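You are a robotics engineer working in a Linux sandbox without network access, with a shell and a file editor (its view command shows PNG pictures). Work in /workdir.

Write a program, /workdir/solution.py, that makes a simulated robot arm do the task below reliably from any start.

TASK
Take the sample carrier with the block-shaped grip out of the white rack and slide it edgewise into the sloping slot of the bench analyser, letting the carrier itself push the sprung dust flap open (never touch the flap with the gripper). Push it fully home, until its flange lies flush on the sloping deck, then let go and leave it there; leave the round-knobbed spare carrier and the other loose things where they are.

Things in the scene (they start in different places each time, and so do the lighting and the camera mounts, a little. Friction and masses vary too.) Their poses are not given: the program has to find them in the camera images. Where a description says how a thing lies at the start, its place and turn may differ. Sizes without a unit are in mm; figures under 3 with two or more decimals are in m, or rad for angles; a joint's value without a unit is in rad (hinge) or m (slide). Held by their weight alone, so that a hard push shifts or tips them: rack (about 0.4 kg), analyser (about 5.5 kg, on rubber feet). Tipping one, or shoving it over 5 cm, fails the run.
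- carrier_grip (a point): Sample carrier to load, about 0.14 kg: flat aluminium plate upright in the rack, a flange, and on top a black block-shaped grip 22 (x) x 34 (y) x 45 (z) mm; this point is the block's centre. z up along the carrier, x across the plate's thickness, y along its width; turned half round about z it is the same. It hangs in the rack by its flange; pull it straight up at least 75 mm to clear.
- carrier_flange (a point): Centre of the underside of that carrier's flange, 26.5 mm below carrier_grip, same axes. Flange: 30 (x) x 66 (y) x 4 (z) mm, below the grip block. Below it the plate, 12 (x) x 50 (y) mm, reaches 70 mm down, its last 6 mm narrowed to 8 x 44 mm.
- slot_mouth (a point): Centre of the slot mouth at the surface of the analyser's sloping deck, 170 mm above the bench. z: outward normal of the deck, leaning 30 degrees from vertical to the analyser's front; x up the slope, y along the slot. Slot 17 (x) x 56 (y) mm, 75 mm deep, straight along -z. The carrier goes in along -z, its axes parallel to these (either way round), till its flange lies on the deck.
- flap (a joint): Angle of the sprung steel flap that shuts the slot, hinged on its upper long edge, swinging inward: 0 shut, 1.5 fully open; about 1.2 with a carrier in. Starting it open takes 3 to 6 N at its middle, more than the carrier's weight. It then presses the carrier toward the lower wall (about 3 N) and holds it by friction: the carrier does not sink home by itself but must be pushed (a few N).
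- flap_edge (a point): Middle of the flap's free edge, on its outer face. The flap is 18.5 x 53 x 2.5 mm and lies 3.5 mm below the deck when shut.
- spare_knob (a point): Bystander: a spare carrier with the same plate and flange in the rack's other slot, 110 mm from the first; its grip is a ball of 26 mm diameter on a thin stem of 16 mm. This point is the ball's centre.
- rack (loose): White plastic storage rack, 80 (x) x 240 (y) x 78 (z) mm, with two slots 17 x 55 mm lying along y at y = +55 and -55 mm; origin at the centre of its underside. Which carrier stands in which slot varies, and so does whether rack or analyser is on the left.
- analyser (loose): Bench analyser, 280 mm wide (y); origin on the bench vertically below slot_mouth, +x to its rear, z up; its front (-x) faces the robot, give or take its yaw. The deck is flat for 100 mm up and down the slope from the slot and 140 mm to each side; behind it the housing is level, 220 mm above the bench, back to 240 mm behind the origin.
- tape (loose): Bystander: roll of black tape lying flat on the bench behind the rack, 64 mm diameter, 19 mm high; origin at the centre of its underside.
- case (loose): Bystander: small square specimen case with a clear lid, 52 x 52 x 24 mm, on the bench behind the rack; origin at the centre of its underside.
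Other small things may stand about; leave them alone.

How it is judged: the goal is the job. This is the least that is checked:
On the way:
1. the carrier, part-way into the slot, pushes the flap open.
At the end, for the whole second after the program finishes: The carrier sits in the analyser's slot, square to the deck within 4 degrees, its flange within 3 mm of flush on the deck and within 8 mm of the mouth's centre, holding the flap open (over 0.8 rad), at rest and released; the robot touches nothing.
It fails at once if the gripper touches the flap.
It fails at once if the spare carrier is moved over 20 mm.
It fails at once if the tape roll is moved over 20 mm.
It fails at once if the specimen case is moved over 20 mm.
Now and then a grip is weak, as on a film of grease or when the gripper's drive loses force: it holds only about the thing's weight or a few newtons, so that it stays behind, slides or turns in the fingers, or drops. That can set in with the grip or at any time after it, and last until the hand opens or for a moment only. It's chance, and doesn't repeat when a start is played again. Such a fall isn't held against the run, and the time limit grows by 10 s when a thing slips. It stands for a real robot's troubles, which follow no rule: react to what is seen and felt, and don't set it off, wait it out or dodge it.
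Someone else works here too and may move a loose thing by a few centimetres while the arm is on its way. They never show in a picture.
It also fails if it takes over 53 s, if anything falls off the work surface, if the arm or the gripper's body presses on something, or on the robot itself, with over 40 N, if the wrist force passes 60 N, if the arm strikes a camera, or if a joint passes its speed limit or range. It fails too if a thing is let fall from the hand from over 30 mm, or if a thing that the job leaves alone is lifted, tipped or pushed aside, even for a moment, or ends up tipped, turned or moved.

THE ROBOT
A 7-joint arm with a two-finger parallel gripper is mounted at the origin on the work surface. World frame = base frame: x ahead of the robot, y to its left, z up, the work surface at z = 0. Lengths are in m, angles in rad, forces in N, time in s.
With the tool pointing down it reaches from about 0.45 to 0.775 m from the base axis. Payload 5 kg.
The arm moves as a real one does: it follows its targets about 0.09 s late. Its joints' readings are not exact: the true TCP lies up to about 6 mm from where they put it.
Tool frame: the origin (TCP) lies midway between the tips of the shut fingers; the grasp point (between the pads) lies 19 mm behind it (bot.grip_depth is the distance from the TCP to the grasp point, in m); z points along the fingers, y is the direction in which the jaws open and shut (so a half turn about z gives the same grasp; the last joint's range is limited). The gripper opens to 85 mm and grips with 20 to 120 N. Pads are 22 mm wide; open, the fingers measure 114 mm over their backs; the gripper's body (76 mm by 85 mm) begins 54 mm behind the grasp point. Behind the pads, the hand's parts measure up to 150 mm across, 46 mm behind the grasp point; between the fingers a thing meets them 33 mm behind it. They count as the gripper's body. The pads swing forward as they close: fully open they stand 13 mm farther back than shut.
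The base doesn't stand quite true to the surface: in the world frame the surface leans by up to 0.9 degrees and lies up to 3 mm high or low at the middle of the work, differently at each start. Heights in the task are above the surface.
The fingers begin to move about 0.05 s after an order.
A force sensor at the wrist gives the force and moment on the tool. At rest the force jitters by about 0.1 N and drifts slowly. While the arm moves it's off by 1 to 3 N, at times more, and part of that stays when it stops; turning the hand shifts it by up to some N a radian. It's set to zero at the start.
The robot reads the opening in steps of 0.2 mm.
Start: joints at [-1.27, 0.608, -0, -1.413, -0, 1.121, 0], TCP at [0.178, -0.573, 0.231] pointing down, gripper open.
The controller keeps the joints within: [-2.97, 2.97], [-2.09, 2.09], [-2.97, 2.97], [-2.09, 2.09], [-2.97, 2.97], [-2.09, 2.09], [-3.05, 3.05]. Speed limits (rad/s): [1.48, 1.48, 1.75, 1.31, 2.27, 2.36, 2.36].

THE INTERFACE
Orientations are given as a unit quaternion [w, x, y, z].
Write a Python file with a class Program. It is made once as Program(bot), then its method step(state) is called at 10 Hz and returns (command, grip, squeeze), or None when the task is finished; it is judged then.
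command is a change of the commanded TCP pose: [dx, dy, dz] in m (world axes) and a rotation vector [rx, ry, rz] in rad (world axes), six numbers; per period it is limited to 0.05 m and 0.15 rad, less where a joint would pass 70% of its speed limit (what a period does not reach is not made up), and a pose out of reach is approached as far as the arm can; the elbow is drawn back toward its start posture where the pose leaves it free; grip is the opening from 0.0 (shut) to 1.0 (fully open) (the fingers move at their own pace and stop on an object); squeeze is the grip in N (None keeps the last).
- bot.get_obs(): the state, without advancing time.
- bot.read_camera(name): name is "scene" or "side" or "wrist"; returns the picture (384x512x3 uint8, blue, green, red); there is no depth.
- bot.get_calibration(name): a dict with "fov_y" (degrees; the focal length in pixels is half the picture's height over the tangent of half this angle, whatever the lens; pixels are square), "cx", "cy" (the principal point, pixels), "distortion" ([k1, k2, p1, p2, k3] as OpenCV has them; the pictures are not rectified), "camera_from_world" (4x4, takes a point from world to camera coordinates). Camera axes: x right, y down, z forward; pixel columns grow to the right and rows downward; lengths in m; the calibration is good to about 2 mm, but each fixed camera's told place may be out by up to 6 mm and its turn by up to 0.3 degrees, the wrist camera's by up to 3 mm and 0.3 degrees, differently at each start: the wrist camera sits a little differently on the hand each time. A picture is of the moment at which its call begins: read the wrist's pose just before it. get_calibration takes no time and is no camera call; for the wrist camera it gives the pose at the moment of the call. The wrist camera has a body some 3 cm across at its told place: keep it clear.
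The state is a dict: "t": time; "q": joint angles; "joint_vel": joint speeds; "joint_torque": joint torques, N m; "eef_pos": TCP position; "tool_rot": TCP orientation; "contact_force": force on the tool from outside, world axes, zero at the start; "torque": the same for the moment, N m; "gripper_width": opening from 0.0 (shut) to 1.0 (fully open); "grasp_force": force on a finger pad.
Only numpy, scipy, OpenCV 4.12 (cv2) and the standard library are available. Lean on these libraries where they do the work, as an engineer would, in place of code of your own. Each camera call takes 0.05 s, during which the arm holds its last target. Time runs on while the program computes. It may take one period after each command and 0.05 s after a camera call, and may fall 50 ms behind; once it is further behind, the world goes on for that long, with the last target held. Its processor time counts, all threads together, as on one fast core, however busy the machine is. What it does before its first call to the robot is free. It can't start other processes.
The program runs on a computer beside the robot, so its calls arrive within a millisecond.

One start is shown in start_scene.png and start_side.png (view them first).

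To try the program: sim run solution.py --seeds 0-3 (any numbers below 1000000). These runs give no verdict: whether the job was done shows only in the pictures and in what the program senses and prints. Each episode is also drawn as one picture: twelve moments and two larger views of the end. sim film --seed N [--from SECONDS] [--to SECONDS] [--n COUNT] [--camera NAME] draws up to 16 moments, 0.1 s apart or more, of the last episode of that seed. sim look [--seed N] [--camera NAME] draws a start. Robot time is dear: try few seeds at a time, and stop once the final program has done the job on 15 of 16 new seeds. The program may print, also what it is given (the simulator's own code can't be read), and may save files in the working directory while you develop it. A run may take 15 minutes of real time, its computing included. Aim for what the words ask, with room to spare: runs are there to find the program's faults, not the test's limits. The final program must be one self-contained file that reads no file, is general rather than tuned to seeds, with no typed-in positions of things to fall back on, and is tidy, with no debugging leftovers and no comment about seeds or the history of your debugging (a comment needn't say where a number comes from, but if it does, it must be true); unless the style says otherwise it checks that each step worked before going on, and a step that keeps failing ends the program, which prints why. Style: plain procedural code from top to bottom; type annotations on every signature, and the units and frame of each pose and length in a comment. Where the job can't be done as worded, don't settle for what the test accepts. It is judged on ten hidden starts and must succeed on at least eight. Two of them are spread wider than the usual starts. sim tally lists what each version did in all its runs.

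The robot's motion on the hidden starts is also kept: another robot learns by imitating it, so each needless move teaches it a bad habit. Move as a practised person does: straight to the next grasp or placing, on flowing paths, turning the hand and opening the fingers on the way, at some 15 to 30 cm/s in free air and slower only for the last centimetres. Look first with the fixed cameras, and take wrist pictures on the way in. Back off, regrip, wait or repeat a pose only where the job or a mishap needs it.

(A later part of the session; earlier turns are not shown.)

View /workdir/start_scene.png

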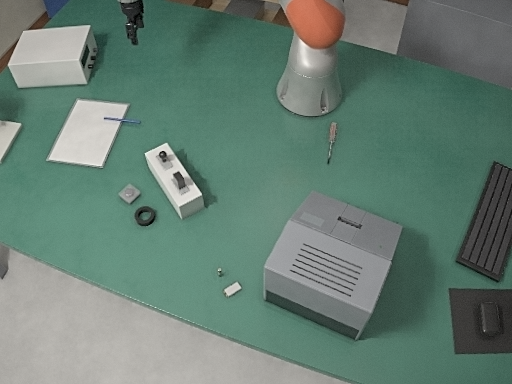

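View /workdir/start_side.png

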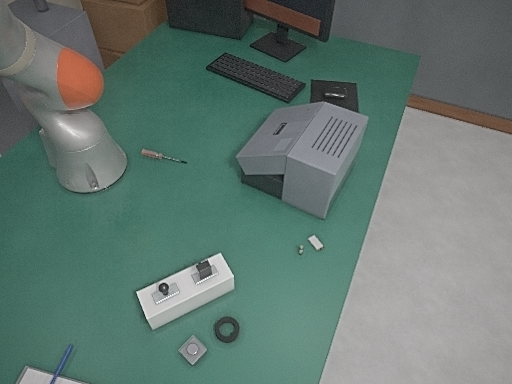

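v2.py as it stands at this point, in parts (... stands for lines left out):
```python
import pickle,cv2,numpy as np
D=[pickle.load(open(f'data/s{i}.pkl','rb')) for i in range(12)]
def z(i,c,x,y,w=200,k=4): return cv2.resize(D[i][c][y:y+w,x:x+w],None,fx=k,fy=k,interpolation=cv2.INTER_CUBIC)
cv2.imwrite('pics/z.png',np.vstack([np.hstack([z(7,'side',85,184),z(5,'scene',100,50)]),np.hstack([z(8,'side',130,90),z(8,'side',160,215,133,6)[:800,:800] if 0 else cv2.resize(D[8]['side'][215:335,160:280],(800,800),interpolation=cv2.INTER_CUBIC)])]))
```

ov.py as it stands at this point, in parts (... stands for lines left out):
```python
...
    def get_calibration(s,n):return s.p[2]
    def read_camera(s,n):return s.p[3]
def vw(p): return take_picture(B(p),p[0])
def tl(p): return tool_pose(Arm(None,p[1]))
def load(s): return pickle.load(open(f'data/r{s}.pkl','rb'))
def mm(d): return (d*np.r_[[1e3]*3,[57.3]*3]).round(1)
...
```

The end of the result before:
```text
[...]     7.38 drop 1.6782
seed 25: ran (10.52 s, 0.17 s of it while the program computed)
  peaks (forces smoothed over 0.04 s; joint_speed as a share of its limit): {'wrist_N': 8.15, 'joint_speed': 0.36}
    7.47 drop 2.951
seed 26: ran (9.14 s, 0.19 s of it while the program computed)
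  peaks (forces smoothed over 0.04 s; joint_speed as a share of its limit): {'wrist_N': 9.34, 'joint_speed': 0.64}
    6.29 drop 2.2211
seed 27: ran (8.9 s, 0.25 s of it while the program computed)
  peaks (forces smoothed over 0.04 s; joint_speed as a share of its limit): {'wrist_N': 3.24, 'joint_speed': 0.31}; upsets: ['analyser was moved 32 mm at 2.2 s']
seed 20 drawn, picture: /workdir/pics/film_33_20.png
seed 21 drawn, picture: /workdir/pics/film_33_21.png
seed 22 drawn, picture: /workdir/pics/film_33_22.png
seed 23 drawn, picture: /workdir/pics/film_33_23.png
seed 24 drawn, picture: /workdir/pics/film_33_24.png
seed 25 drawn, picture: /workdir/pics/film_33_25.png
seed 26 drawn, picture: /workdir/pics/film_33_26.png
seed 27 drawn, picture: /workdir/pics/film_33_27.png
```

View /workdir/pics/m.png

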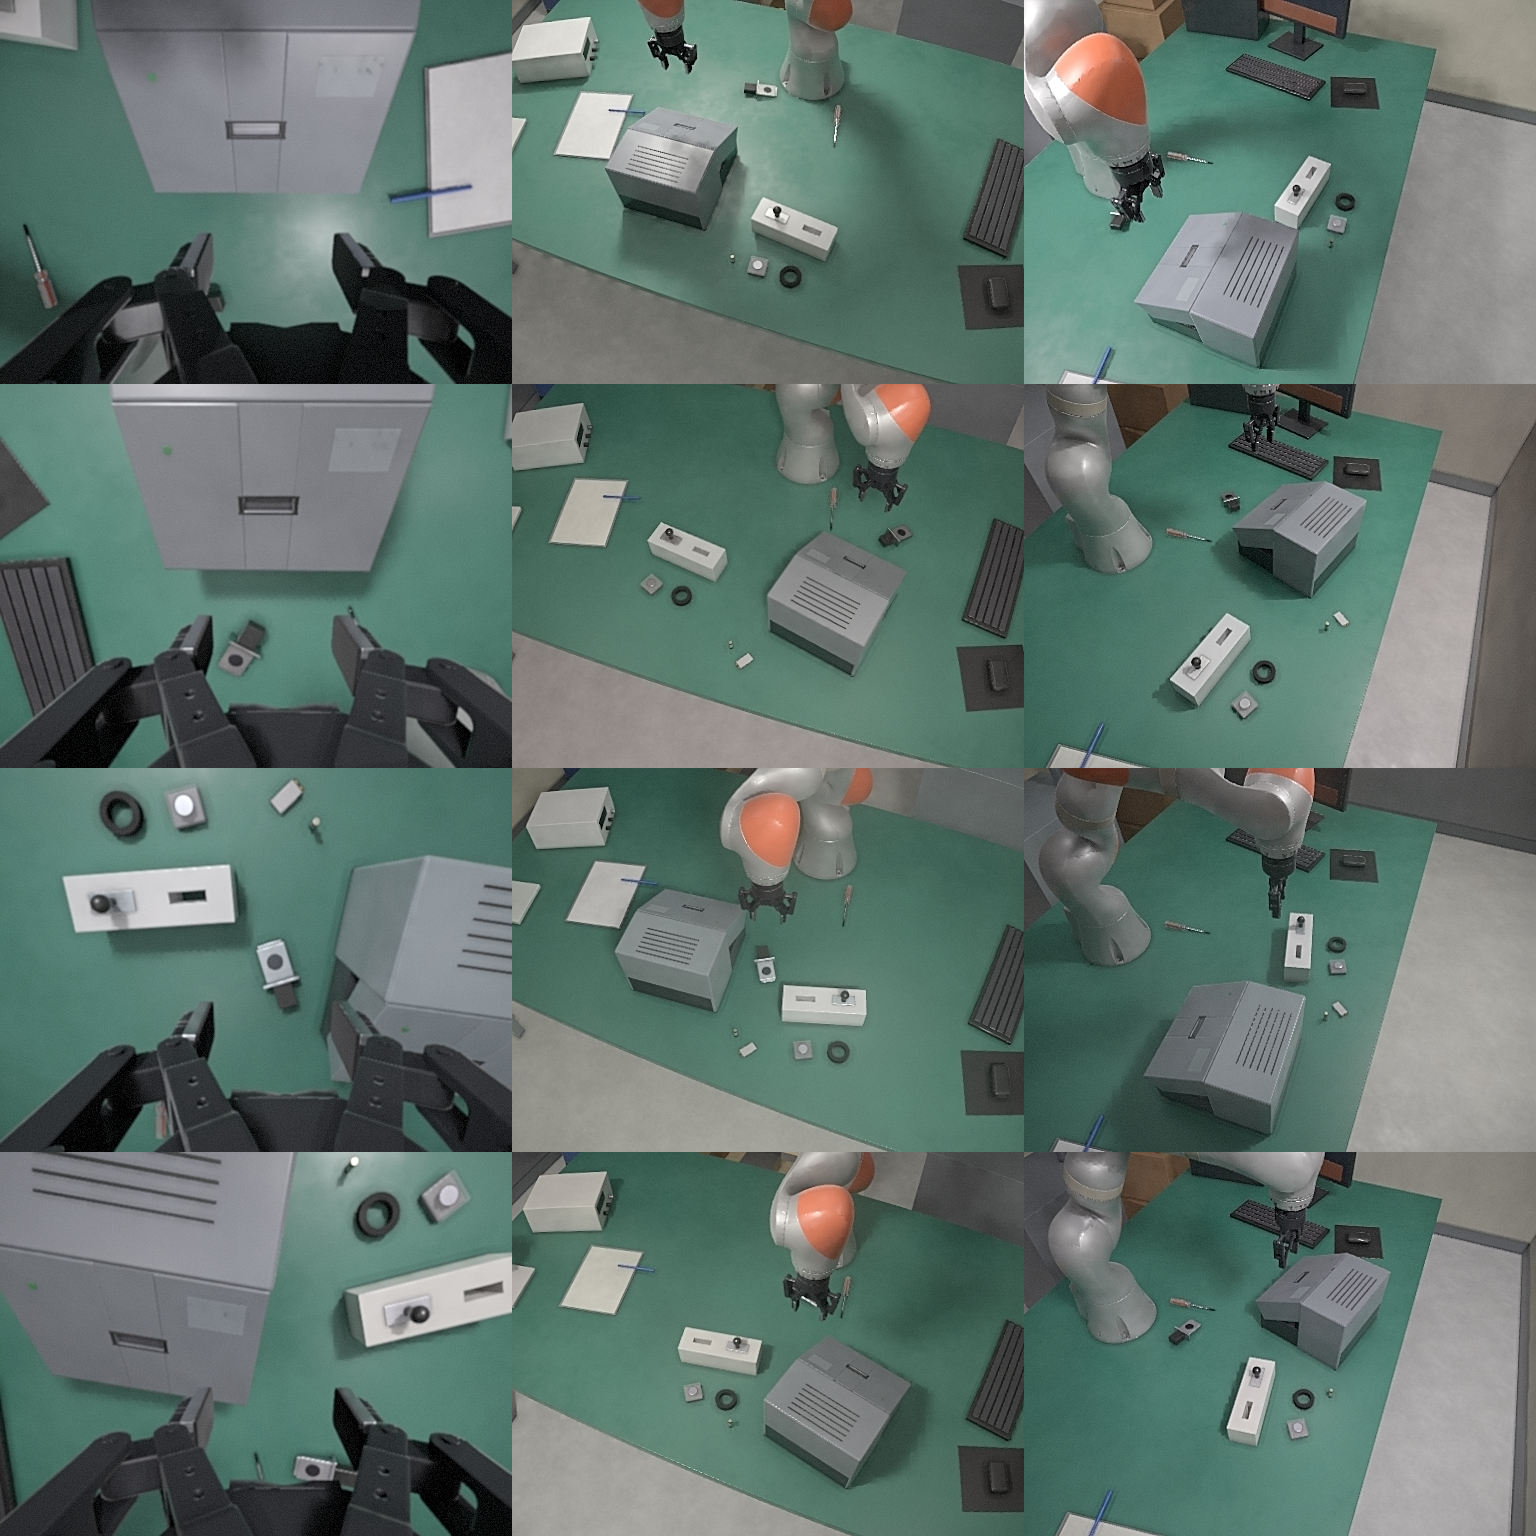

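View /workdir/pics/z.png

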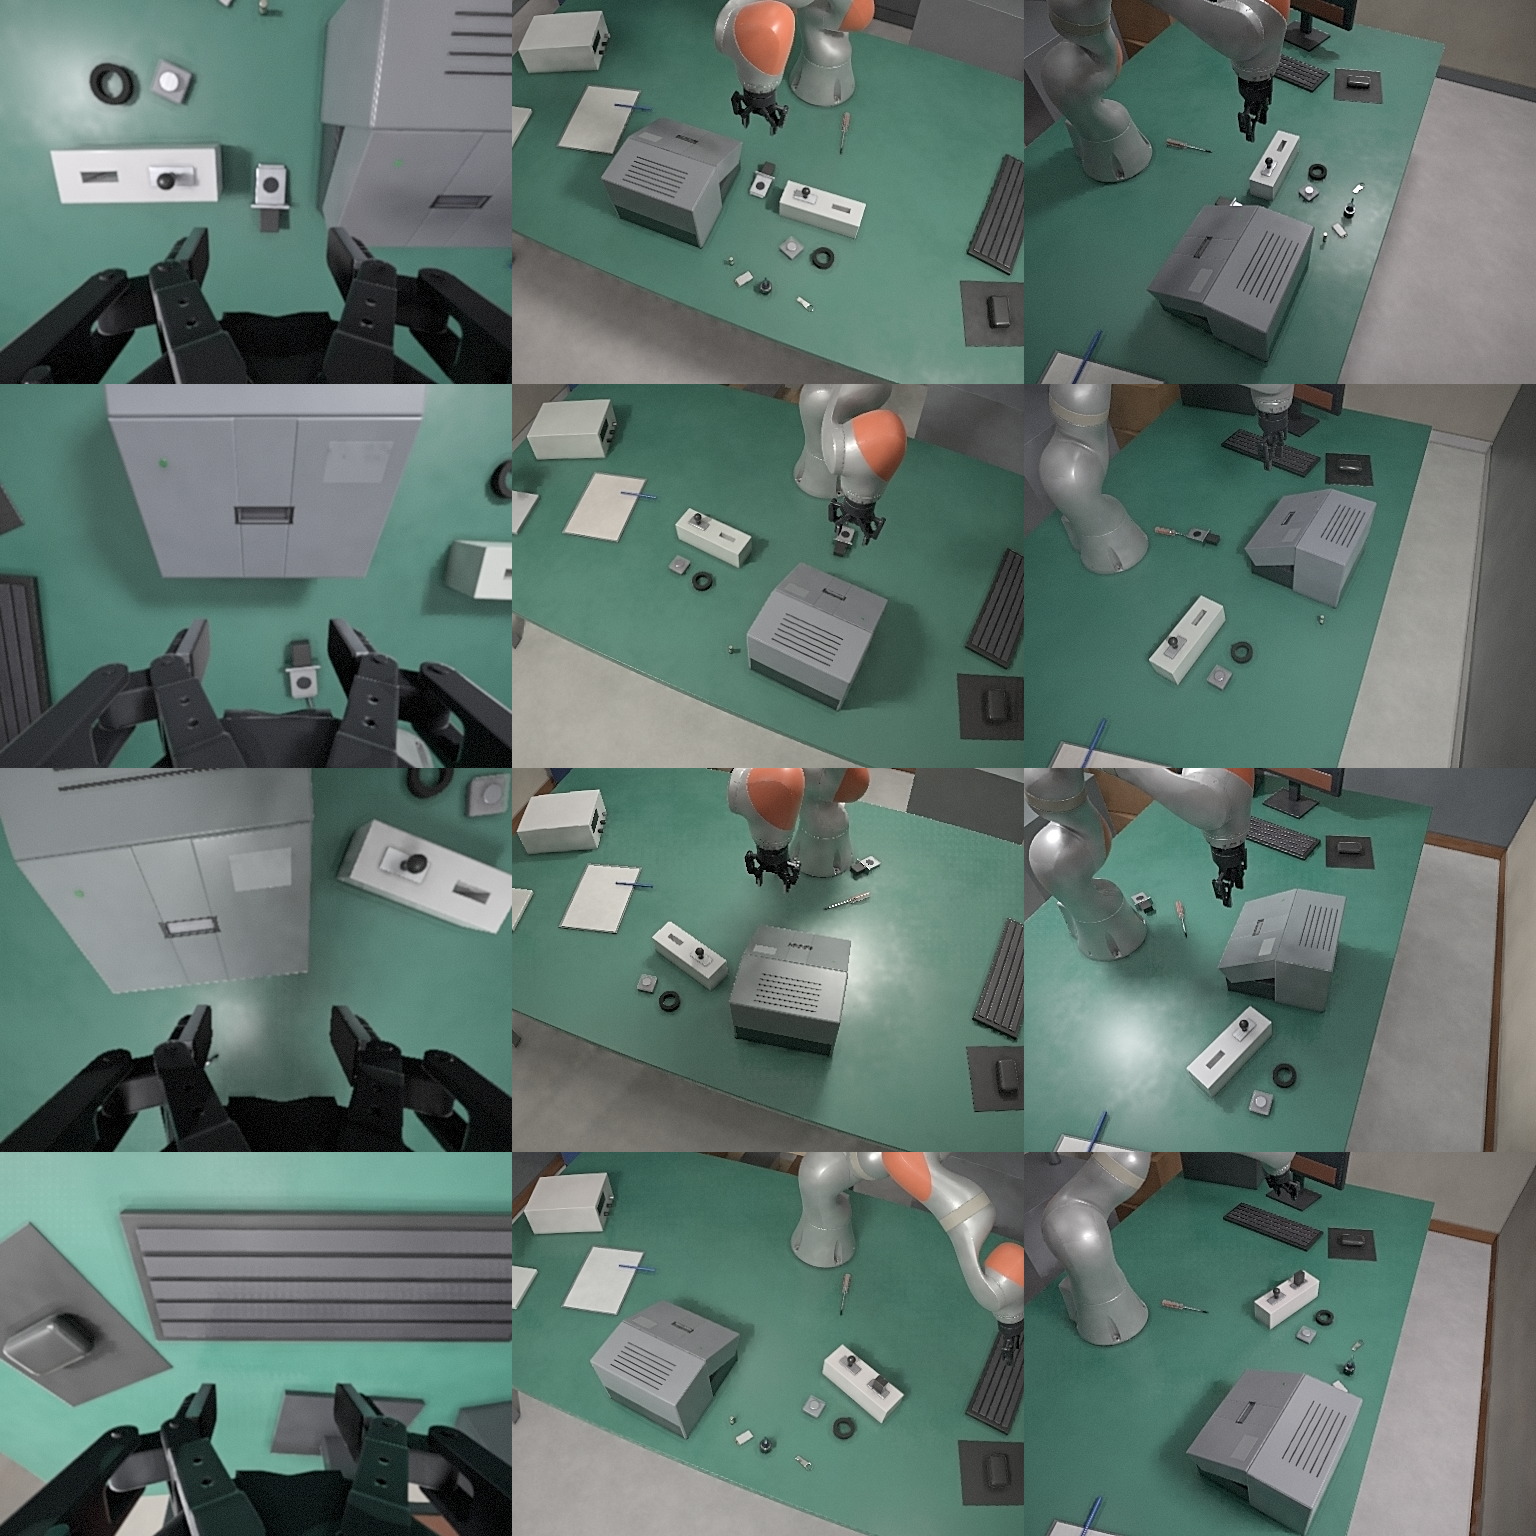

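```bash
cd /workdir; python3 - <<'E'
s=open('solution.py').read()
def rep(a,b):
    global s
    assert s.count(a)==1,a
    s=s.replace(a,b)
def between(a,b,new):
    global s
    i=s.index(a);j=s.index(b,i) if b else len(s)
    s=s[:i]+new+s[j:]
rep("from typing import Any, Callable, Generator, NamedTuple, Sequence","from typing import Any, Generator, NamedTuple, Sequence")
rep("import cv2\nimport numpy as np\n","import cv2\nimport numpy as np\nfrom numpy.typing import ArrayLike\n")
between("def pose(","def raised",'''def pose(shift: ArrayLike = (0, 0, 0), turn: ArrayLike = (0, 0, 0)) -> Array:
    """Pose from a translation (m) and a rotation vector (rad) in the parent frame; rows give a stack of poses."""
    result = np.zeros(np.broadcast(shift, turn).shape[:-1] + (4, 4))
    result[..., :3, :3] = Rotation.from_rotvec(turn).as_matrix()
    result[..., :3, 3] = shift
    result[..., 3, 3] = 1
    return result


''')
rep("return points @ frame[:3, :3].T + frame[:3, 3]","return points @ frame[:3, :3].T + frame[:3, 3]")
between("RACK_EDGES =","# ---------------------------------------------------------------- vision",'''RACK_EDGES = edge_points(rectangle(-.040, .040, .120, RACK_HEIGHT), .008)
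RACK_PALE = lattice((-.028, .028), (-.105, -.010, .010, .105), (RACK_HEIGHT,))
RACK_DARK = lattice((0,), (-RACK_SEAT, RACK_SEAT), (RACK_HEIGHT + .033,))  # within both the block and the ball
ANALYSER_LEVEL_EDGES = np.vstack([
    edge_points(rectangle(DECK_RUN, .240, .140, .220), .015),
    edge_points([(-DECK_RUN, -.140, .120), (-DECK_RUN, .140, .120)], .015)])
ANALYSER_EDGES = np.vstack([
    ANALYSER_LEVEL_EDGES,
    mirrored(edge_points([(-DECK_RUN, .140, .120), (DECK_RUN, .140, .220)], .015))])

# Slot frame. The size of the mouth's dark surround was measured in wrist pictures.
SLOT_EDGES = np.vstack([
    edge_points(rectangle(-.0118, .0118, .0333, 0), .003, dark=1),
    edge_points([(.1, .14, 0), (-.1, .14, 0), (-.1, -.14, 0), (.1, -.14, 0)], .008)])

# Carrier frame. The dark disc on the plate was measured in wrist pictures.
FLANGE_EDGES = np.vstack([
    edge_points([(-.012, -.033, .004), (.015, -.033, .004), (.015, .033, .004), (-.012, .033, .004)], .003),
    edge_points([(.011, -.016, .005), (.011, .016, .005)], .003, dark=1),
    edge_points([(-.0105, -.015, .0485), (-.0105, .015, .0485)], .003)])
BLOCK_EDGES = np.vstack([
    FLANGE_EDGES,
    mirrored(edge_points([(.011, .017, .004), (.011, .017, .049), (-.011, .017, .049)], .003))])
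PLATE_EDGES = np.vstack([
    edge_points([(.006, .0147 * np.cos(a), -.035 + .0147 * np.sin(a)) for a in np.linspace(0, 2 * np.pi, 49)],
                .003, dark=1),
    mirrored(edge_points([(.006, .025, -.062), (.006, .025, -.014)], .003))])
FACE_EDGES = np.vstack([  # what shows from above when it lies flat
    PLATE_EDGES[::2],
    edge_points([(.011, .017, .006), (.011, .017, .049), (.011, -.017, .049), (.011, -.017, .006)], .005),
    edge_points([(.015, -.033, .004), (.015, .033, .004)], .005),
    edge_points([(.004, -.022, -PLATE_LENGTH), (.004, .022, -PLATE_LENGTH)], .005)])
FACE_PALE = lattice((.006,), (-.018, .018), (-.056, -.016))
FACE_DARK = np.array([(.006, 0, -.035), (.011, 0, .030)])
BLOCK_INTERIOR = lattice((-.009, 0, .009), np.linspace(-.015, .015, 5), np.linspace(.007, .047, 6))
CARRIER_CORNERS = np.vstack([lattice((-.006, .006), (-.025, .025), (-PLATE_LENGTH,)),
                             lattice((-.015, .015), (-.033, .033), (0, .004))])
LYING = pose((0, 0, .015), (0, np.radians(-82), 0))  # carrier resting on its flange's edge and its plate, bench frame

# Tool frame.
PAD_CORNERS = lattice((-.011, .011), (-.040, .040), (0,))
BODY_CORNERS = np.vstack([lattice((-.020, .020), (-.075, .075), (-.065,)),         # finger links
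                          lattice((-.042, .042), (-.042, .042), (-.073,)),         # gripper body
                          lattice((.085,), (-.022, .010), (-.125, -.160)),         # camera
                          lattice((-.060, .060), (-.060, .060), (-.190, -.300))])  # the arm's wrist


''')
between("def search_bench","def match_edges",'''def search_bench(views: list[View], edges: Array, rest: Array, yaws: Array, cell: float) -> list[tuple[float, Array]]:
    """Scores and poses, best first, of a thing anywhere on the bench, from edges that are nearly level.

    rest is its pose at the world's origin with no yaw. The views are rectified to top-down grids
    (cell in m), one per edge height, so that trying a position is just shifting those grids.
    """
    points, tangents = apply(rest, edges[:, :3]), edges[:, 3:6] @ rest[:3, :3].T
    xs, ys = np.arange(0, 1.15, cell), np.arange(-.9, .9, cell)
    border = int(norm(points[:, :2], axis=1).max() / cell) + 2
    heights = points[:, 2].round(2)
    maps = {}
    for height in set(heights):
        grid = np.stack(np.broadcast_arrays(xs, ys[:, None], points[heights == height, 2].mean()), -1)
        maps[height] = sum(oriented_edges(sample(cv2.GaussianBlur(v.image, (0, 0), .7), project(v, grid)))
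                           for v in views)
    rows, columns = len(ys) - 2 * border, len(xs) - 2 * border
    scores = np.zeros((len(yaws), rows, columns), np.float32)
    for score, yaw in zip(scores, yaws):
        turn = pose(turn=(0, 0, yaw))
        cells = np.round(apply(turn, points)[:, :2] / cell).astype(int) + border
        for (i, j), layer, height in zip(cells, edge_layer(apply(turn, tangents)), heights):
            score += maps[height][layer, j:j + rows, i:i + columns]
    best = scores.max(0)
    peaks = sorted(np.argwhere(best == cv2.dilate(best, np.ones((9, 9)))), key=lambda p: -best[tuple(p)])
    return [(best[j, i], pose((xs[i + border], ys[j + border], 0), (0, 0, yaws[scores[:, j, i].argmax()])) @ rest)
            for j, i in peaks[:60]]


def brightness(view: View, thing: Array, points: Array) -> Array:
    """Green level of the picture at points (m) of the thing's frame."""
    return sample(view.image, project(view, apply(thing, points[None])))[0, :, 1]


def contrast(view: View, thing: Array, dark: Array, pale: Array) -> float:
    """How much darker (0 to 1) the lightest of the thing's dark points looks than its pale points."""
    return max(0., 1 - brightness(view, thing, dark).max() / (np.percentile(brightness(view, thing, pale), 30) + 1))


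def best_guess(view: View, edges: Array, guesses: Array) -> Array:
    """The pose in a stack of guesses whose edges lie closest to like-oriented edges in the picture."""
    layers = oriented_edges(cv2.pyrDown(view.image)) * (view.hidden[::2, ::2] == 0)
    layers = ndimage.gaussian_filter(ndimage.maximum_filter(layers, (1, 3, 3)), (0, 1, 1))
    layers = np.pad(layers, ((0, 0), (1, 1), (1, 1)))
    turns = guesses[:, :3, :3].transpose(0, 2, 1)
    points = edges[::2, :3] @ turns + guesses[:, None, :3, 3]
    pixels = project(view, points)
    along = project(view, points + .001 * edges[::2, 3:6] @ turns) - pixels
    cells = np.clip(np.round(pixels / 2) + 1, 0, np.array(layers.shape[:0:-1]) - 1).astype(int)
    return guesses[layers[edge_layer(along), cells[..., 1], cells[..., 0]].sum(1).argmax()]


''')
between("def nudges","# ---------------------------------------------------------------- the arm",'''def nudges(thing: Array) -> Array:
    """Stack of poses to which someone may have pushed or turned a thing on the bench."""
    shifts = np.arange(-.064, .065, .008)
    moves = lattice(shifts, shifts, (0,), (0,), (0,), np.radians(np.arange(-16, 17, 4)))
    return pose(thing[:3, 3] + moves[:, :3], moves[:, 3:]) @ pose(-thing[:3, 3]) @ thing


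def best_fit(views: list[View], edges: Array, guesses: list[Array]) -> Array | None:
    """The best supported of the fits to the fixed cameras' views from these guesses; None if none is credible."""
    fits = [fit(views, edges, guess, (.02, .02, .001, .003, .003, .1), 4) for guess in guesses]
    thing = max(fits, key=lambda candidate: support(views, edges, candidate))
    return thing if support(views, edges, thing) > .35 else None


def find_rack(views: list[View]) -> Array | None:
    """The rack's pose from the fixed cameras: a pale oblong with two black grips on it."""
    found = search_bench(views, RACK_EDGES, np.eye(4), np.radians(np.arange(-90, 90, 4)), .005)
    _, guess = max(found, key=lambda f: f[0] * sum(contrast(v, f[1], RACK_DARK, RACK_PALE) for v in views))
    return best_fit(views, RACK_EDGES, [guess])


def find_slot(views: list[View]) -> Array | None:
    """The slot's pose from the analyser's outline in the fixed cameras."""
    found = search_bench(views, ANALYSER_LEVEL_EDGES, np.eye(4), np.radians(np.arange(-75, 76, 3)), .005)
    analyser = best_fit(views, ANALYSER_EDGES, [guess for _, guess in found[:2]])
    return None if analyser is None else analyser @ SLOT_ON_ANALYSER


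def find_seat(views: list[View], rack: Array) -> Array:
    """Pose in the rack's frame of the carrier with the block, which shows more black than the ball."""
    seats = [pose((0, y, RACK_HEIGHT)) for y in (-RACK_SEAT, RACK_SEAT)]
    return min(seats, key=lambda seat: sum(brightness(v, rack @ seat, BLOCK_INTERIOR).mean() for v in views))


def find_lying(views: list[View]) -> Array | None:
    """Pose of the carrier lying flat on the bench, from whichever view shows it best; None if none does."""
    candidates = []
    for view in views:
        found = search_bench([view], FACE_EDGES, LYING, np.radians(np.arange(0, 360, 8)), .003)
        _, guess = max(found, key=lambda f: f[0] * contrast(view, f[1], FACE_DARK, FACE_PALE))
        carrier = fit([view], FACE_EDGES, guess, (.002, .01, .01, .1, .01, .01), 4)
        if contrast(view, carrier, FACE_DARK, FACE_PALE) > .25:
            candidates.append((support([view], FACE_EDGES, carrier), carrier))
    share, carrier = max(candidates, key=lambda candidate: candidate[0], default=(0., None))
    return carrier if share > .7 else None


def track(view: View, edges: Array, thing: Array, doubt: Sequence[float], guesses: Array) -> Array | None:
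    """A thing's pose in a wrist view: near the expected pose or else near one of a stack of guesses; None if unseen.

    Its dark-sided edges, being the most distinctive, have to be confirmed on their own too.
    """
    def confirmed(candidate: Array) -> float:
        return min(support([view], part, candidate) for part in (edges, edges[edges[:, 6] > 0]) if len(part) > 20)

    seen = thing
    for reach in (4, 16):
        seen = fit([view], edges, thing, doubt, reach)
        if confirmed(seen) > .8:
            return seen
    seen = max(seen, fit([view], edges, best_guess(view, edges, guesses), doubt, 8), key=confirmed)
    return seen if confirmed(seen) > .55 else None


def unhidden(view: View, carrier: Array, edges: Array) -> Array:
    """The carrier's edges, less those on the plate that the flange hides from the camera."""
    camera = inv(view.from_world @ carrier)[:3, 3]  # carrier frame
    x, z = edges[:, 0], edges[:, 2]
    return edges[(z >= 0) | ((x - .017) * max(camera[2], 0) > (camera[0] - .017) * z)]


def track_hold(view: View, tool: Array, hold: Array) -> Array | None:
    """The hold in a wrist view, however the carrier has slid or turned between the pads; None if unseen."""
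    carrier = tool @ inv(hold)
    pivot = raised(hold, -.015)[:3, 3]  # between the pads, carrier frame
    moves = lattice(np.arange(-.012, .013, .003), (0,), np.arange(-.030, .010, .003),
                    (0,), np.radians(np.arange(-45, 46, 3)), (0,))
    guesses = carrier @ pose(pivot, moves[:, 3:]) @ pose(moves[:, :3] - pivot)
    edges = unhidden(view, carrier, np.vstack([FLANGE_EDGES, PLATE_EDGES]))
    seen = track(view, edges, carrier, (.004, .003, .004, .005, .03, .005), guesses)
    return None if seen is None else inv(seen) @ tool


''')
between("TRAVEL_SPEED, APP","def tool_pose",'''TRAVEL_SPEED = .28  # m/s
BLEND = 4           # periods over which speed changes and corners are rounded


@dataclass
class Arm:
    """The commanded pose is the running mean of a lead point's trail, which makes the paths flow."""
    bot: Any
    state: dict[str, Any]
    target: Array              # commanded tool pose
    lead: Array                # path coordinates
    trail: Array               # the lead in the last BLEND periods
    commands: Array            # the last two, newest first
    time_left: float = PERIOD  # s of this period that the lead has not used
    opening: float = GRASP_OPENING
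    hold: Array | None = None  # None while the hand is empty


''')
rep('''def tool_pose(arm: Arm) -> Array:
    return pose(arm.state["eef_pos"], Rotation.from_quat(arm.state["tool_rot"], scalar_first=True).as_rotvec())''','''def tool_pose(state: dict[str, Any]) -> Array:
    return pose(state["eef_pos"], Rotation.from_quat(state["tool_rot"], scalar_first=True).as_rotvec())''')
between("def halt(",None,'''def halt(arm: Arm) -> None:
    """Drop the rest of the path and stay where the tool is now."""
    arm.lead = to_path(tool_pose(arm.state))
    arm.trail[:] = arm.lead


def tick(arm: Arm, periods: int = 1) -> Steps:
    """Let control periods pass while the arm follows the lead."""
    for _ in range(periods):
        arm.trail, arm.time_left = np.vstack([arm.trail[1:], arm.lead]), PERIOD
        wanted = from_path(arm.trail.mean(0))
        arm.commands = np.array([difference(wanted, arm.target), arm.commands[0]])
        yield arm.commands[0], arm.opening / FULL_OPENING, SQUEEZE
        # What neither the arm's measured lag nor contact explains, the controller has cut from the command.
        cut = difference(tool_pose(arm.state), wanted) + np.array([.715, .055]) @ arm.commands
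        for part, give in ((slice(0, 3), 1e-4), (slice(3, 6), 1e-3)):  # m/N, rad/N
            tolerance = .1 * norm(arm.commands[:, part]) + give * norm(arm.state["contact_force"])
            cut[part] *= max(0, 1 - tolerance / (norm(cut[part]) + 1e-9))
        arm.target = pose(wanted[:3, 3] + cut[:3], cut[3:]) @ pose(-wanted[:3, 3]) @ wanted
        if arm.hold is not None and jaw_gap(arm) < BLOCK_WIDTH - .008:
            raise Lost("the carrier left the fingers")


def follow(arm: Arm, waypoints: Sequence[Array], speed: float) -> Steps:
    """Lead through free air along path coordinates at speed (m/s); the arm is still under way on return."""
    for goal in waypoints:
        while True:
            way = goal - arm.lead
            duration = max(norm(way[:3] * (1, arm.lead[0], 1)) / speed, abs(way[3]) / 1.2, norm(way[4:]) / .6, 1e-6)
            bends = [posture(from_path(arm.lead + way * share))[1] for share in (0, min(1, PERIOD / duration))]
            duration *= np.clip(abs(bends[1] - bends[0]) / min(duration, PERIOD) / .8, 1, 4)  # elbow under 0.8 rad/s
            if duration <= arm.time_left:
                arm.lead, arm.time_left = goal, arm.time_left - duration
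                break
            arm.lead = arm.lead + way * arm.time_left / duration
            yield from tick(arm)
            if norm(arm.state["contact_force"]) > 25:
                halt(arm)
                yield from tick(arm)
                raise GiveUp("the hand met something in what should be free air")


def glide(arm: Arm, tool: Array, speed: float) -> Steps:
    """Lead straight to a tool pose at speed (m/s)."""
    yield from follow(arm, [to_path(tool)], speed)


# ---------------------------------------------------------------- planning

@dataclass
class Bench:
    """Latest knowledge of where things are."""
    rack: Array
    seat: Array     # the carrier's place in the rack, rack frame
    slot: Array
    carrier: Array  # where it last rested
    place: str      # what it last rested in or on: "rack", "slot" or "bench"


def ground(bench: Bench, points: Array, margin: float) -> Array:
    """World height (m) of what stands under world points, with each thing widened by margin (m)."""
    analyser = bench.slot @ inv(SLOT_ON_ANALYSER)
    x, y, _ = apply(inv(analyser), points).T
    over = (abs(y) < .140 + margin) & (x > -DECK_RUN - margin) & (x < .240 + margin)
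    height = over * (analyser[2, 3] + np.minimum(.220, .170 + x * np.tan(SLOPE)))
    x, y, _ = apply(inv(bench.rack), points).T
    height = np.maximum(height, RACK_HEIGHT * ((abs(x) < .040 + margin) & (abs(y) < .120 + margin)))
    return np.maximum(height, .125 * (np.hypot(x, y + bench.seat[1, 3]) < .013 + margin))  # the spare's ball


def travel(arm: Arm, bench: Bench, tool: Array) -> Steps:
    """Lead to a tool pose by the lowest arch that keeps the hand and its load clear of everything."""
    corners = np.vstack([PAD_CORNERS, BODY_CORNERS])
    if arm.hold is not None:
        corners = np.vstack([corners, apply(inv(arm.hold), CARRIER_CORNERS)])
    path = np.linspace(arm.lead, to_path(tool), 25)
    rise = np.zeros(len(path))  # m above the straight path
    for i in range(1, len(path) - 1):
        points = apply(from_path(path[i]), corners)
        rise[i] = max(0, (ground(bench, points, .05) + .035 - points[:, 2]).max())
    path[:, 2] += rise
    profile = np.vstack([np.c_[np.arange(len(path)), rise], (len(path) / 2, -1)])
    yield from follow(arm, path[sorted(ConvexHull(profile).vertices)[1:-1]], TRAVEL_SPEED)


def reach_to_spare(tools: list[Array]) -> float:
    """How far (m) the worst of the tool poses is from the arm's limits; 1 rad of a wrist joint counts as 0.1 m."""
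    return min(min(span - NEAREST_WRIST, FARTHEST_WRIST - span, .1 * (WRIST_LIMITS - abs(joints)).min())
               for span, _, joints in map(posture, tools))


def stroke_reach(mouth: Array, hold: Array) -> float:
    """Reach to spare (m) over the whole stroke into a mouth."""
    return reach_to_spare([raised(mouth, height) @ hold for height in (0, .05, .10)])


def plan_grasp(bench: Bench, grip_depth: float) -> Array:
    """Hold with the most room both at the carrier and at the slot; sets which way round the carrier is taken."""
    lying = bench.place == "bench"
    facings = [bench.carrier] + [bench.carrier @ HALF_TURN] * (bench.place == "rack")
    grasp_point = (.007, 0, .033) if lying else (0, 0, .0315)  # carrier frame: pads clear of bench and flange
    options = []
    for carrier, tilt in product(facings, np.radians(np.arange(30, 63, 2) if lying else np.arange(16, 47, 2))):
        hold = raised(pose(grasp_point, (0, tilt, 0)) @ TOOL_DOWN, grip_depth)
        tool = carrier @ hold
        body = apply(tool, BODY_CORNERS)
        clearance = next((m for m in (0, .01, .02, .03, .04) if (body[:, 2] < ground(bench, body, m) + .01).any()), .05)
        room = min(reach_to_spare([tool, pose((0, 0, HOVER)) @ tool]), stroke_reach(bench.slot, hold), clearance - .012)
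        cost = .3 * abs(to_path(tool)[3]) + abs(tilt - .44) + 12 * max(0, .038 - room) + 150 * max(0, .012 - room)
        options.append((cost, room, carrier, hold))
    _, room, bench.carrier, hold = min(options, key=lambda option: option[0])
    note("plan", room, np.degrees(np.arccos(-hold[2, 2])), to_path(bench.carrier @ hold)[3], bench.place)
    if room < -.003:
        raise GiveUp(f"no grasp lets the arm reach both the carrier ({bench.place}) and the slot")
    return hold


# ---------------------------------------------------------------- looking

def see_carrier(arm: Arm, bench: Bench, place: str) -> bool:
    """Look with the wrist camera for the carrier at rest in a place, and note its pose if it is there."""
    view = take_picture(arm.bot, "wrist")
    if place == "rack":
        rack = track(past_the_hand(view, tool_pose(arm.state)), RACK_EDGES, levelled(bench.rack),
                     (.02, .02, .005, .003, .003, .1), nudges(bench.rack))
        if rack is None:
            return False
        bench.rack, seat = rack, rack @ bench.seat
        if seat[:3, 0] @ tool_pose(arm.state)[:3, 0] < 0:
            seat = seat @ HALF_TURN
        seen = fit([view], BLOCK_EDGES, seat, (.002, .002, .001, .003, .003, .03), 4)
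        if support([view], BLOCK_EDGES, seen) < .5 or contrast(view, rack, RACK_DARK, RACK_PALE) < .15:
            return False
    elif place == "slot":
        guesses = bench.slot @ pose(lattice((-.003,), (-.003, 0, .003), np.arange(0, PLATE_LENGTH, .002)))
        seen = track(view, BLOCK_EDGES, guesses[0] @ pose((0, .003, 0)), (.003, .003, .003, .01, .02, .03), guesses)
    else:
        seen = track(view, unhidden(view, bench.carrier, FACE_EDGES), bench.carrier,
                     (.004, .01, .01, .1, .01, .01), nudges(bench.carrier))
    note("see", place, None if seen is None else difference(inv(bench.carrier) @ seen, np.eye(4)))
    if seen is not None:
        bench.carrier, bench.place = seen, place
    return seen is not None


def see_slip(arm: Arm, view: View) -> float | None:
    """Update the hold from a wrist view; how far (m) the carrier has moved in the hand, None if it is unseen."""
    hold = track_hold(view, tool_pose(arm.state), arm.hold)
    note("hold", None if hold is None else difference(arm.hold @ inv(hold), np.eye(4)))
    if hold is None:
        return None
    moved = apply(inv(hold), CARRIER_CORNERS) - apply(inv(arm.hold), CARRIER_CORNERS)
    arm.hold = hold
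    return norm(moved, axis=1).max()


def recheck_slot(arm: Arm, bench: Bench) -> None:
    """Find the analyser anew with the fixed cameras if it is no longer where it was."""
    views = [take_picture(arm.bot, camera) for camera in FIXED_CAMERAS]
    note("recheck", support(views, ANALYSER_EDGES, bench.slot @ inv(SLOT_ON_ANALYSER)))
    if support(views, ANALYSER_EDGES, bench.slot @ inv(SLOT_ON_ANALYSER)) < .35:
        slot = find_slot(views)
        if slot is not None and norm(difference(slot, bench.slot)[:3]) < .1:
            bench.slot = slot


# ---------------------------------------------------------------- the job

def grasp(arm: Arm, bench: Bench) -> Steps:
    """Come down on the block, looking on the way, and grip it."""
    hold = plan_grasp(bench, arm.bot.grip_depth)
    away = difference(from_path(arm.lead), bench.carrier @ hold)
    if norm(away[:2]) > .05 or norm(away[3:]) > .7:
        yield from travel(arm, bench, pose((0, 0, HOVER)) @ bench.carrier @ hold)
        away[2] = HOVER
    for height, speed in ((.10, .2), (.055, .16), (.025, .12)):  # m above the grasp, m/s
        if height > max(away[2], .06):
            continue
        for _ in range(4):
            aim = bench.carrier
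            yield from glide(arm, pose((0, 0, height)) @ aim @ hold, speed)
            if see_carrier(arm, bench, bench.place) and norm(difference(bench.carrier, aim)[:2]) < .2 * height:
                break
            yield from tick(arm)
        else:
            raise Lost("the carrier is not where it was expected")
    yield from glide(arm, bench.carrier @ hold, .08)
    yield from tick(arm, BLEND - 1)
    arm.opening = 0.
    yield from tick(arm)
    if bench.place != "slot":
        recheck_slot(arm, bench)
    for _ in range(6):
        if arm.state["grasp_force"] > SQUEEZE / 2:
            break
        yield from tick(arm)
    if abs(jaw_gap(arm) - BLOCK_WIDTH) > .004 or arm.state["grasp_force"] < SQUEEZE / 2:
        raise Lost("the fingers have no firm grip on the block")
    if stroke_reach(bench.slot, hold) < -.003:
        raise Lost("the analyser has been moved out of this grasp's reach")
    arm.hold = hold


def lift(arm: Arm) -> Steps:
    """Draw the carrier straight up and check that it came along."""
    yield from glide(arm, pose((0, 0, .105)) @ from_path(arm.lead), .15)
    slip = see_slip(arm, take_picture(arm.bot, "wrist"))
    if slip is None:
        yield from tick(arm, BLEND)
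        slip = see_slip(arm, take_picture(arm.bot, "wrist"))
    if slip is None or slip > SLIP:
        raise Slipped("the carrier slid in the fingers as it was lifted")


def line_up(arm: Arm, mouth: Array, edges: Array) -> Steps:
    """Bring the plate's tip to a mouth with these edges, looking at both; returns the mouth's pose as seen."""
    slips = 0
    for gap, speed in ((.04, .15), (.015, .08)):  # m from tip to mouth, m/s
        for _ in range(5):
            yield from glide(arm, raised(mouth, PLATE_LENGTH + gap) @ arm.hold, speed)
            view, tool = take_picture(arm.bot, "wrist"), tool_pose(arm.state)
            slip = see_slip(arm, view)
            seen = track(past_the_hand(view, tool, tool @ inv(arm.hold)), edges, mouth,
                         (.02, .02, .02, .008, .008, .05), nudges(mouth))
            note("mouth", None if seen is None else difference(inv(mouth) @ seen, np.eye(4)))
            if slip is not None and seen is not None:
                shift, mouth = norm(difference(seen, mouth)[:3]), seen
                slips += slip > SLIP
                if slips > 1:
                    raise Slipped("the carrier keeps turning in the fingers")
                if stroke_reach(mouth, arm.hold) < -.003:
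                    raise Slipped("the carrier has turned too far for the arm to line it up")
                if slip + shift < .4 * gap:
                    break
            yield from tick(arm, 2)
        else:
            raise GiveUp("the carrier and the mouth could not be seen steadily together")
    return mouth


def push_home(arm: Arm, mouth: Array) -> Steps:
    """Slide the carrier in until it stops, yielding sideways; returns the flange's height (m) over the mouth.

    The arm is stiff, so it creeps where the plate's shoulders and then the flange may meet the deck.
    A carrier that slides back in the fingers is pushed on by the fingertips, hence the overtravel.
    """
    zones = ((PLATE_LENGTH + .001, .05), (PLATE_LENGTH - .009, .009), (.0025, .05), (-1, .005))  # down to m, m/s
    deepest = -apply(arm.hold, PAD_CORNERS)[:, 2].min()  # flange height at which the fingertips are at the deck
    flange = (inv(mouth) @ from_path(arm.lead) @ inv(arm.hold))[:3, 3]  # mouth frame
    flange[:2] *= flange[2] < PLATE_LENGTH
    unloaded, friction = arm.state["contact_force"], 0.
    while True:
        end, speed = next(zone for zone in zones if flange[2] > zone[0])
        flange[2] = max(flange[2] - speed * PERIOD, end)
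        arm.lead = to_path(mouth @ pose(flange) @ arm.hold)
        yield from tick(arm)
        force = mouth[:3, :3].T @ (arm.state["contact_force"] - unloaded)
        height = (inv(mouth) @ tool_pose(arm.state) @ inv(arm.hold))[2, 3]
        note("push", height, flange.copy(), force, mouth[:3, :3].T @ arm.state["torque"])
        if height < deepest or force[2] > (friction + 7 if height < SEATED else 13):
            halt(arm)
            return height
        if height > SEATED:
            friction = max(force[2], 0.)
        flange[:2] += 2e-5 * (force[:2] - np.clip(force[:2], -4, 4))  # m/N, beyond the flap's own push


def insert(arm: Arm, bench: Bench, mouth: Array, edges: Array) -> Steps:
    """Carry the carrier to a mouth and push it in, backing out if it catches on the rim; returns the mouth's pose."""
    if norm((inv(mouth) @ from_path(arm.lead) @ inv(arm.hold))[:2, 3]) > .03:
        yield from travel(arm, bench, raised(mouth, PLATE_LENGTH + .06) @ arm.hold)
    for _ in range(3):
        mouth = yield from line_up(arm, mouth, edges)
        if (yield from push_home(arm, mouth)) < PLATE_LENGTH / 2:
            return mouth
        yield from tick(arm)
    raise GiveUp("the carrier keeps catching on the rim of the mouth")


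def release(arm: Arm, distance: float) -> Steps:
    """Open the fingers and draw the hand back along them by distance (m)."""
    arm.hold, arm.opening = None, GRASP_OPENING
    for _ in range(8):
        yield from tick(arm)
        if jaw_gap(arm) > BLOCK_WIDTH + .008:
            break
    else:
        raise GiveUp("the fingers do not open")
    yield from glide(arm, raised(from_path(arm.lead), -distance), .15)
    yield from tick(arm, BLEND - 1)


def put_back(arm: Arm, bench: Bench) -> Steps:
    """Stand the carrier in the rack again, so that it can be gripped afresh."""
    def awkwardness(seat: Array) -> float:
        twist = to_path(bench.rack @ seat @ arm.hold)[3] - arm.lead[3]
        return .003 * abs(twist) - min(stroke_reach(bench.rack @ seat, arm.hold), .01)

    seat = min(bench.seat, bench.seat @ HALF_TURN, key=awkwardness)
    outline = np.c_[apply(inv(seat), RACK_EDGES[:, :3]), RACK_EDGES[:, 3:]]  # seat frame
    edges = np.vstack([edge_points(rectangle(-.0085, .0085, .0275, 0), .003, dark=1), outline])
    try:
        bench.carrier = yield from insert(arm, bench, bench.rack @ seat, edges)
    except Slipped as reason:
        raise GiveUp(f"{reason}, even over the rack") from None
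    bench.place = "rack"
    yield from release(arm, .04)


def find_again(arm: Arm, bench: Bench) -> Steps:
    """Open the hand and look for the carrier: close by in the rack or the slot, else on the bench."""
    halt(arm)
    yield from release(arm, .03)
    for place, mouth in (("rack", bench.rack @ bench.seat), ("slot", bench.slot)):
        if norm(difference(tool_pose(arm.state), mouth)[:3]) < .2 and see_carrier(arm, bench, place):
            return
    yield from follow(arm, [np.r_[arm.lead[:2], max(arm.lead[2], .33), arm.lead[3], 0, 0]], TRAVEL_SPEED)
    yield from tick(arm, BLEND + 1)
    views = [take_picture(arm.bot, camera) for camera in ("wrist", *FIXED_CAMERAS)]
    carrier = find_lying(views)
    if carrier is not None:
        bench.carrier, bench.place = carrier, "bench"
    elif not see_carrier(arm, bench, "rack"):
        raise GiveUp("the carrier is not to be seen in the rack, in the slot or flat on the bench")


def load_once(arm: Arm, bench: Bench) -> Steps:
    """Take the carrier from where it rests and push it home; returns whether it is then seen flush."""
    yield from grasp(arm, bench)
    if bench.place == "slot":
        yield from push_home(arm, bench.slot)
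    else:
        try:
            yield from lift(arm)
            bench.slot = yield from insert(arm, bench, bench.slot, SLOT_EDGES)
        except Slipped as reason:
            print(f"Gripping afresh: {reason}.")
            yield from put_back(arm, bench)
            return False
    yield from release(arm, .06)
    if not see_carrier(arm, bench, "slot"):
        raise Lost("the carrier is not in the slot")
    note("final", difference(inv(bench.slot) @ bench.carrier, np.eye(4)))
    return (inv(bench.slot) @ bench.carrier)[2, 3] < FLUSH


def load_carrier(arm: Arm) -> Steps:
    """The whole job."""
    views = [take_picture(arm.bot, camera) for camera in FIXED_CAMERAS]
    rack, slot = find_rack(views), find_slot(views)
    if rack is None or slot is None:
        raise GiveUp(f"the fixed cameras do not show the {'rack' if rack is None else 'analyser'}")
    seat = find_seat(views, rack)
    bench = Bench(rack, seat, slot, rack @ seat, "rack")
    for _ in range(ATTEMPTS):
        try:
            if (yield from load_once(arm, bench)):
                print("The carrier is home.")
                return
        except Lost as reason:
            print(f"Looking for the carrier: {reason}.")
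            yield from find_again(arm, bench)
    raise GiveUp(f"the carrier is still not home after {ATTEMPTS} grasps")


class Program:
    def __init__(self, bot: Any) -> None:
        state = bot.get_obs()
        tool = tool_pose(state)
        lead = to_path(tool)
        self.arm = Arm(bot, state, tool, lead, np.tile(lead, (BLEND, 1)), np.zeros((2, 6)))
        self.job = load_carrier(self.arm)

    def step(self, state: dict[str, Any]) -> Command | None:
        self.arm.state = state
        try:
            return next(self.job, None)
        except GiveUp as reason:
            print(f"Stopped: {reason}.")
            return None
''')
rep("from dataclasses import dataclass, field","from dataclasses import dataclass")
rep("FULL_OPENING, GRASP_OPENING =","WRIST_LIMITS = np.array([2.97, 2.09, 3.05])\nFULL_OPENING, GRASP_OPENING =")
rep("# ---------------------------------------------------------------- geometry","""FIXED_CAMERAS = ("scene", "side")
ATTEMPTS = 4
HOVER = .13    # height above the grasp at which the descent begins
SLIP = .008    # the carrier's corners moving this far in the hand counts as a slip
SEATED = .004  # flange height over the deck under which a rise in force means that it is home
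FLUSH = .0022  # most flange height over the deck, as seen after letting go, that counts as home


# ---------------------------------------------------------------- geometry""")
open('solution.py','w').write(s)
E
sed -i 's/tool_pose(Arm(None,p\[1\]))/tool_pose(p[1])/' ov.py
cat > t2.py <<'E'
from ov import *
import time
S.note=lambda *a:None
ims=[]
def pv(d,c): return vw((c,None,d[c+'_cal'],d[c]))
sets=[(i,[pv(d,c) for c in FIXED_CAMERAS]) for i in range(12) for d in [pickle.load(open(f'data/s{i}.pkl','rb'))]]+[(i,[vw(p) for p in load(i)['pics'][:2]]) for i in range(20,28)]
for i,V in sets:
    t=time.process_time();r=find_rack(V);sl=find_slot(V);t=time.process_time()-t
    f=search_bench(V,RACK_EDGES,np.eye(4),np.radians(np.arange(-90,90,4)),.005)
    sc=sorted([(a*sum(contrast(v,b,RACK_DARK,RACK_PALE) for v in V),a) for a,b in f])[::-1]
    g=search_bench(V,ANALYSER_LEVEL_EDGES,np.eye(4),np.radians(np.arange(-75,76,3)),.005)
    b=[sum(brightness(v,r@pose((0,y,.078)),BLOCK_INTERIOR).mean() for v in V) for y in(-.055,.055)]
    print(i,'%.2f'%t,r[:2,3]*1e3,np.array(sc[:2]).ravel(),'%.2f'%support(V,RACK_EDGES,r),np.array([x[0] for x in g[:3]]),'%.2f'%support(V,ANALYSER_EDGES,sl@inv(SLOT_ON_ANALYSER)),np.array(b))
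for i in range(20,28):
    V=[vw(p) for p in load(i)['pics'][-3:]];t=time.process_time();c=find_lying(V);t=time.process_time()-t
    each=[find_lying([v]) for v in V]
    print(i,'%.2f'%t,None if c is None else c[:3,3]*1e3,[None if e is None else (e[:2,3]*1e3,round(support([v],FACE_EDGES,e),2)) for e,v in zip(each,V)])
E
OMP_NUM_THREADS=1 python3 t2.py
```

```text
0 0.26 [ 608.2 -150.5] [115.1 122.1  20.6  76.6] 0.54 [79.5 62.4 55.9] 0.74 [235.3 181. ]
1 0.24 [483.9 336.2] [146.6 128.9  46.5  74.5] 0.98 [97.3 55.2 52. ] 0.73 [165.2 254.7]
2 0.25 [ 468.8 -259.1] [111.9 110.8  28.1  66.9] 0.78 [94.1 54.3 47.8] 0.70 [162.5 216.1]
3 0.24 [419.8 230.3] [135.  120.2  15.6  59.8] 0.87 [95.4 68.2 47.4] 0.81 [216.9 155. ]
4 0.23 [ 508.8 -274.4] [140.8 127.4  12.   64.8] 0.90 [101.5  62.4  49. ] 0.93 [139.5 183. ]
5 0.23 [672.6 108.8] [123.5 123.9  29.5  72.3] 0.89 [97.4 66.8 66.7] 0.84 [248. 175.]
6 0.23 [ 496.5 -207.2] [153.6 125.   19.8  65.6] 0.92 [105.7  55.1  46.2] 0.98 [125.4 224.8]
7 0.25 [595.5 239.2] [133.5 121.9  15.3  56. ] 0.97 [105.2  59.8  57.8] 0.94 [211.9 157.3]
8 0.24 [ 596.7 -233.7] [103.2 121.    6.8  54.1] 0.64 [77.8 47.2 45.9] 0.75 [276.  216.8]
9 0.25 [691.  111.8] [123.7 139.   17.4  58.8] 0.97 [85.4 63.5 62. ] 0.78 [200.3 254.6]
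10 0.24 [ 503.5 -167.3] [119.3 113.7  20.8  64. ] 0.65 [79.3 53.2 44.9] 0.65 [201.  291.9]
11 0.23 [ 599.8 -259.4] [136.9 135.4  28.2  83.1] 1.00 [106.9  66.6  64.6] 0.84 [148.9 212.7]
20 0.23 [649.7 122.7] [155.7 131.9  22.8  72.9] 1.00 [105.4  70.8  56. ] 0.88 [250.2 162.3]
21 0.24 [ 532.2 -251.2] [ 96.7 125.7  14.   56.2] 1.00 [100.1  64.3  59.9] 0.82 [208.4 149.4]
22 0.23 [616.8 200.3] [134.8 126.1   8.6  57.6] 0.99 [91.2 67.5 61.7] 0.85 [165.1 221.2]
23 0.24 [362.7 752.7] [ 26.7  59.7  24.9 130.5] 0.64 [94.5 55.3 51.2] 0.84 [127.8 129.6]
24 0.24 [539.7 168.5] [167.  137.5  16.4  60.7] 0.89 [83.4 66.  65.8] 0.70 [231.6 157.1]
25 0.25 [ 454.5 -226.4] [79.4 95.  26.4 56.5] 0.84 [102.1  59.   53.4] 0.82 [197.5 151. ]
26 0.23 [ 593.7 -255. ] [168.7 141.   26.   58.5] 0.88 [82.2 54.4 50.4] 0.69 [150.  234.7]
27 0.24 [544.1 302. ] [82.4 72.6 18.1 52.2] 0.78 [93.2 58.  57.9] 0.63 [223.4 166.6]
20 1.32 [ 140.8 -167.2   14.7] [None, (array([ 140.8, -167.2]), np.float64(0.99)), (array([153.4,  17.8]), np.float64(0.71))]
21 1.31 [267.9 361.8  15.7] [(array([267.9, 361.8]), np.float64(0.89)), (array([265.8, 366.8]), np.float64(0.89)), (array([267.6, 362.6]), np.float64(0.76))]
22 1.26 [525.1 -32.7  15.2] [(array([525.1, -32.7]), np.float64(0.97)), (array([518.3, -25.7]), np.float64(0.9)), None]
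23 1.27 [240.3   5.7  15.1] [(array([238.2,  10.3]), np.float64(0.9)), None, (array([240.3,   5.7]), np.float64(0.94))]
24 1.25 [481.3 -35.2  15.3] [(array([481.3, -35.2]), np.float64(0.98)), (array([479.8, -35. ]), np.float64(0.98)), None]
25 1.23 [289.  167.7  15. ] [(array([285.6, 159.1]), np.float64(0.7)), (array([209.7, 156.1]), np.float64(0.72)), (array([289. , 167.7]), np.float64(0.84))]
26 1.26 None [None, None, None]
27 1.18 None [None, None, None]
```

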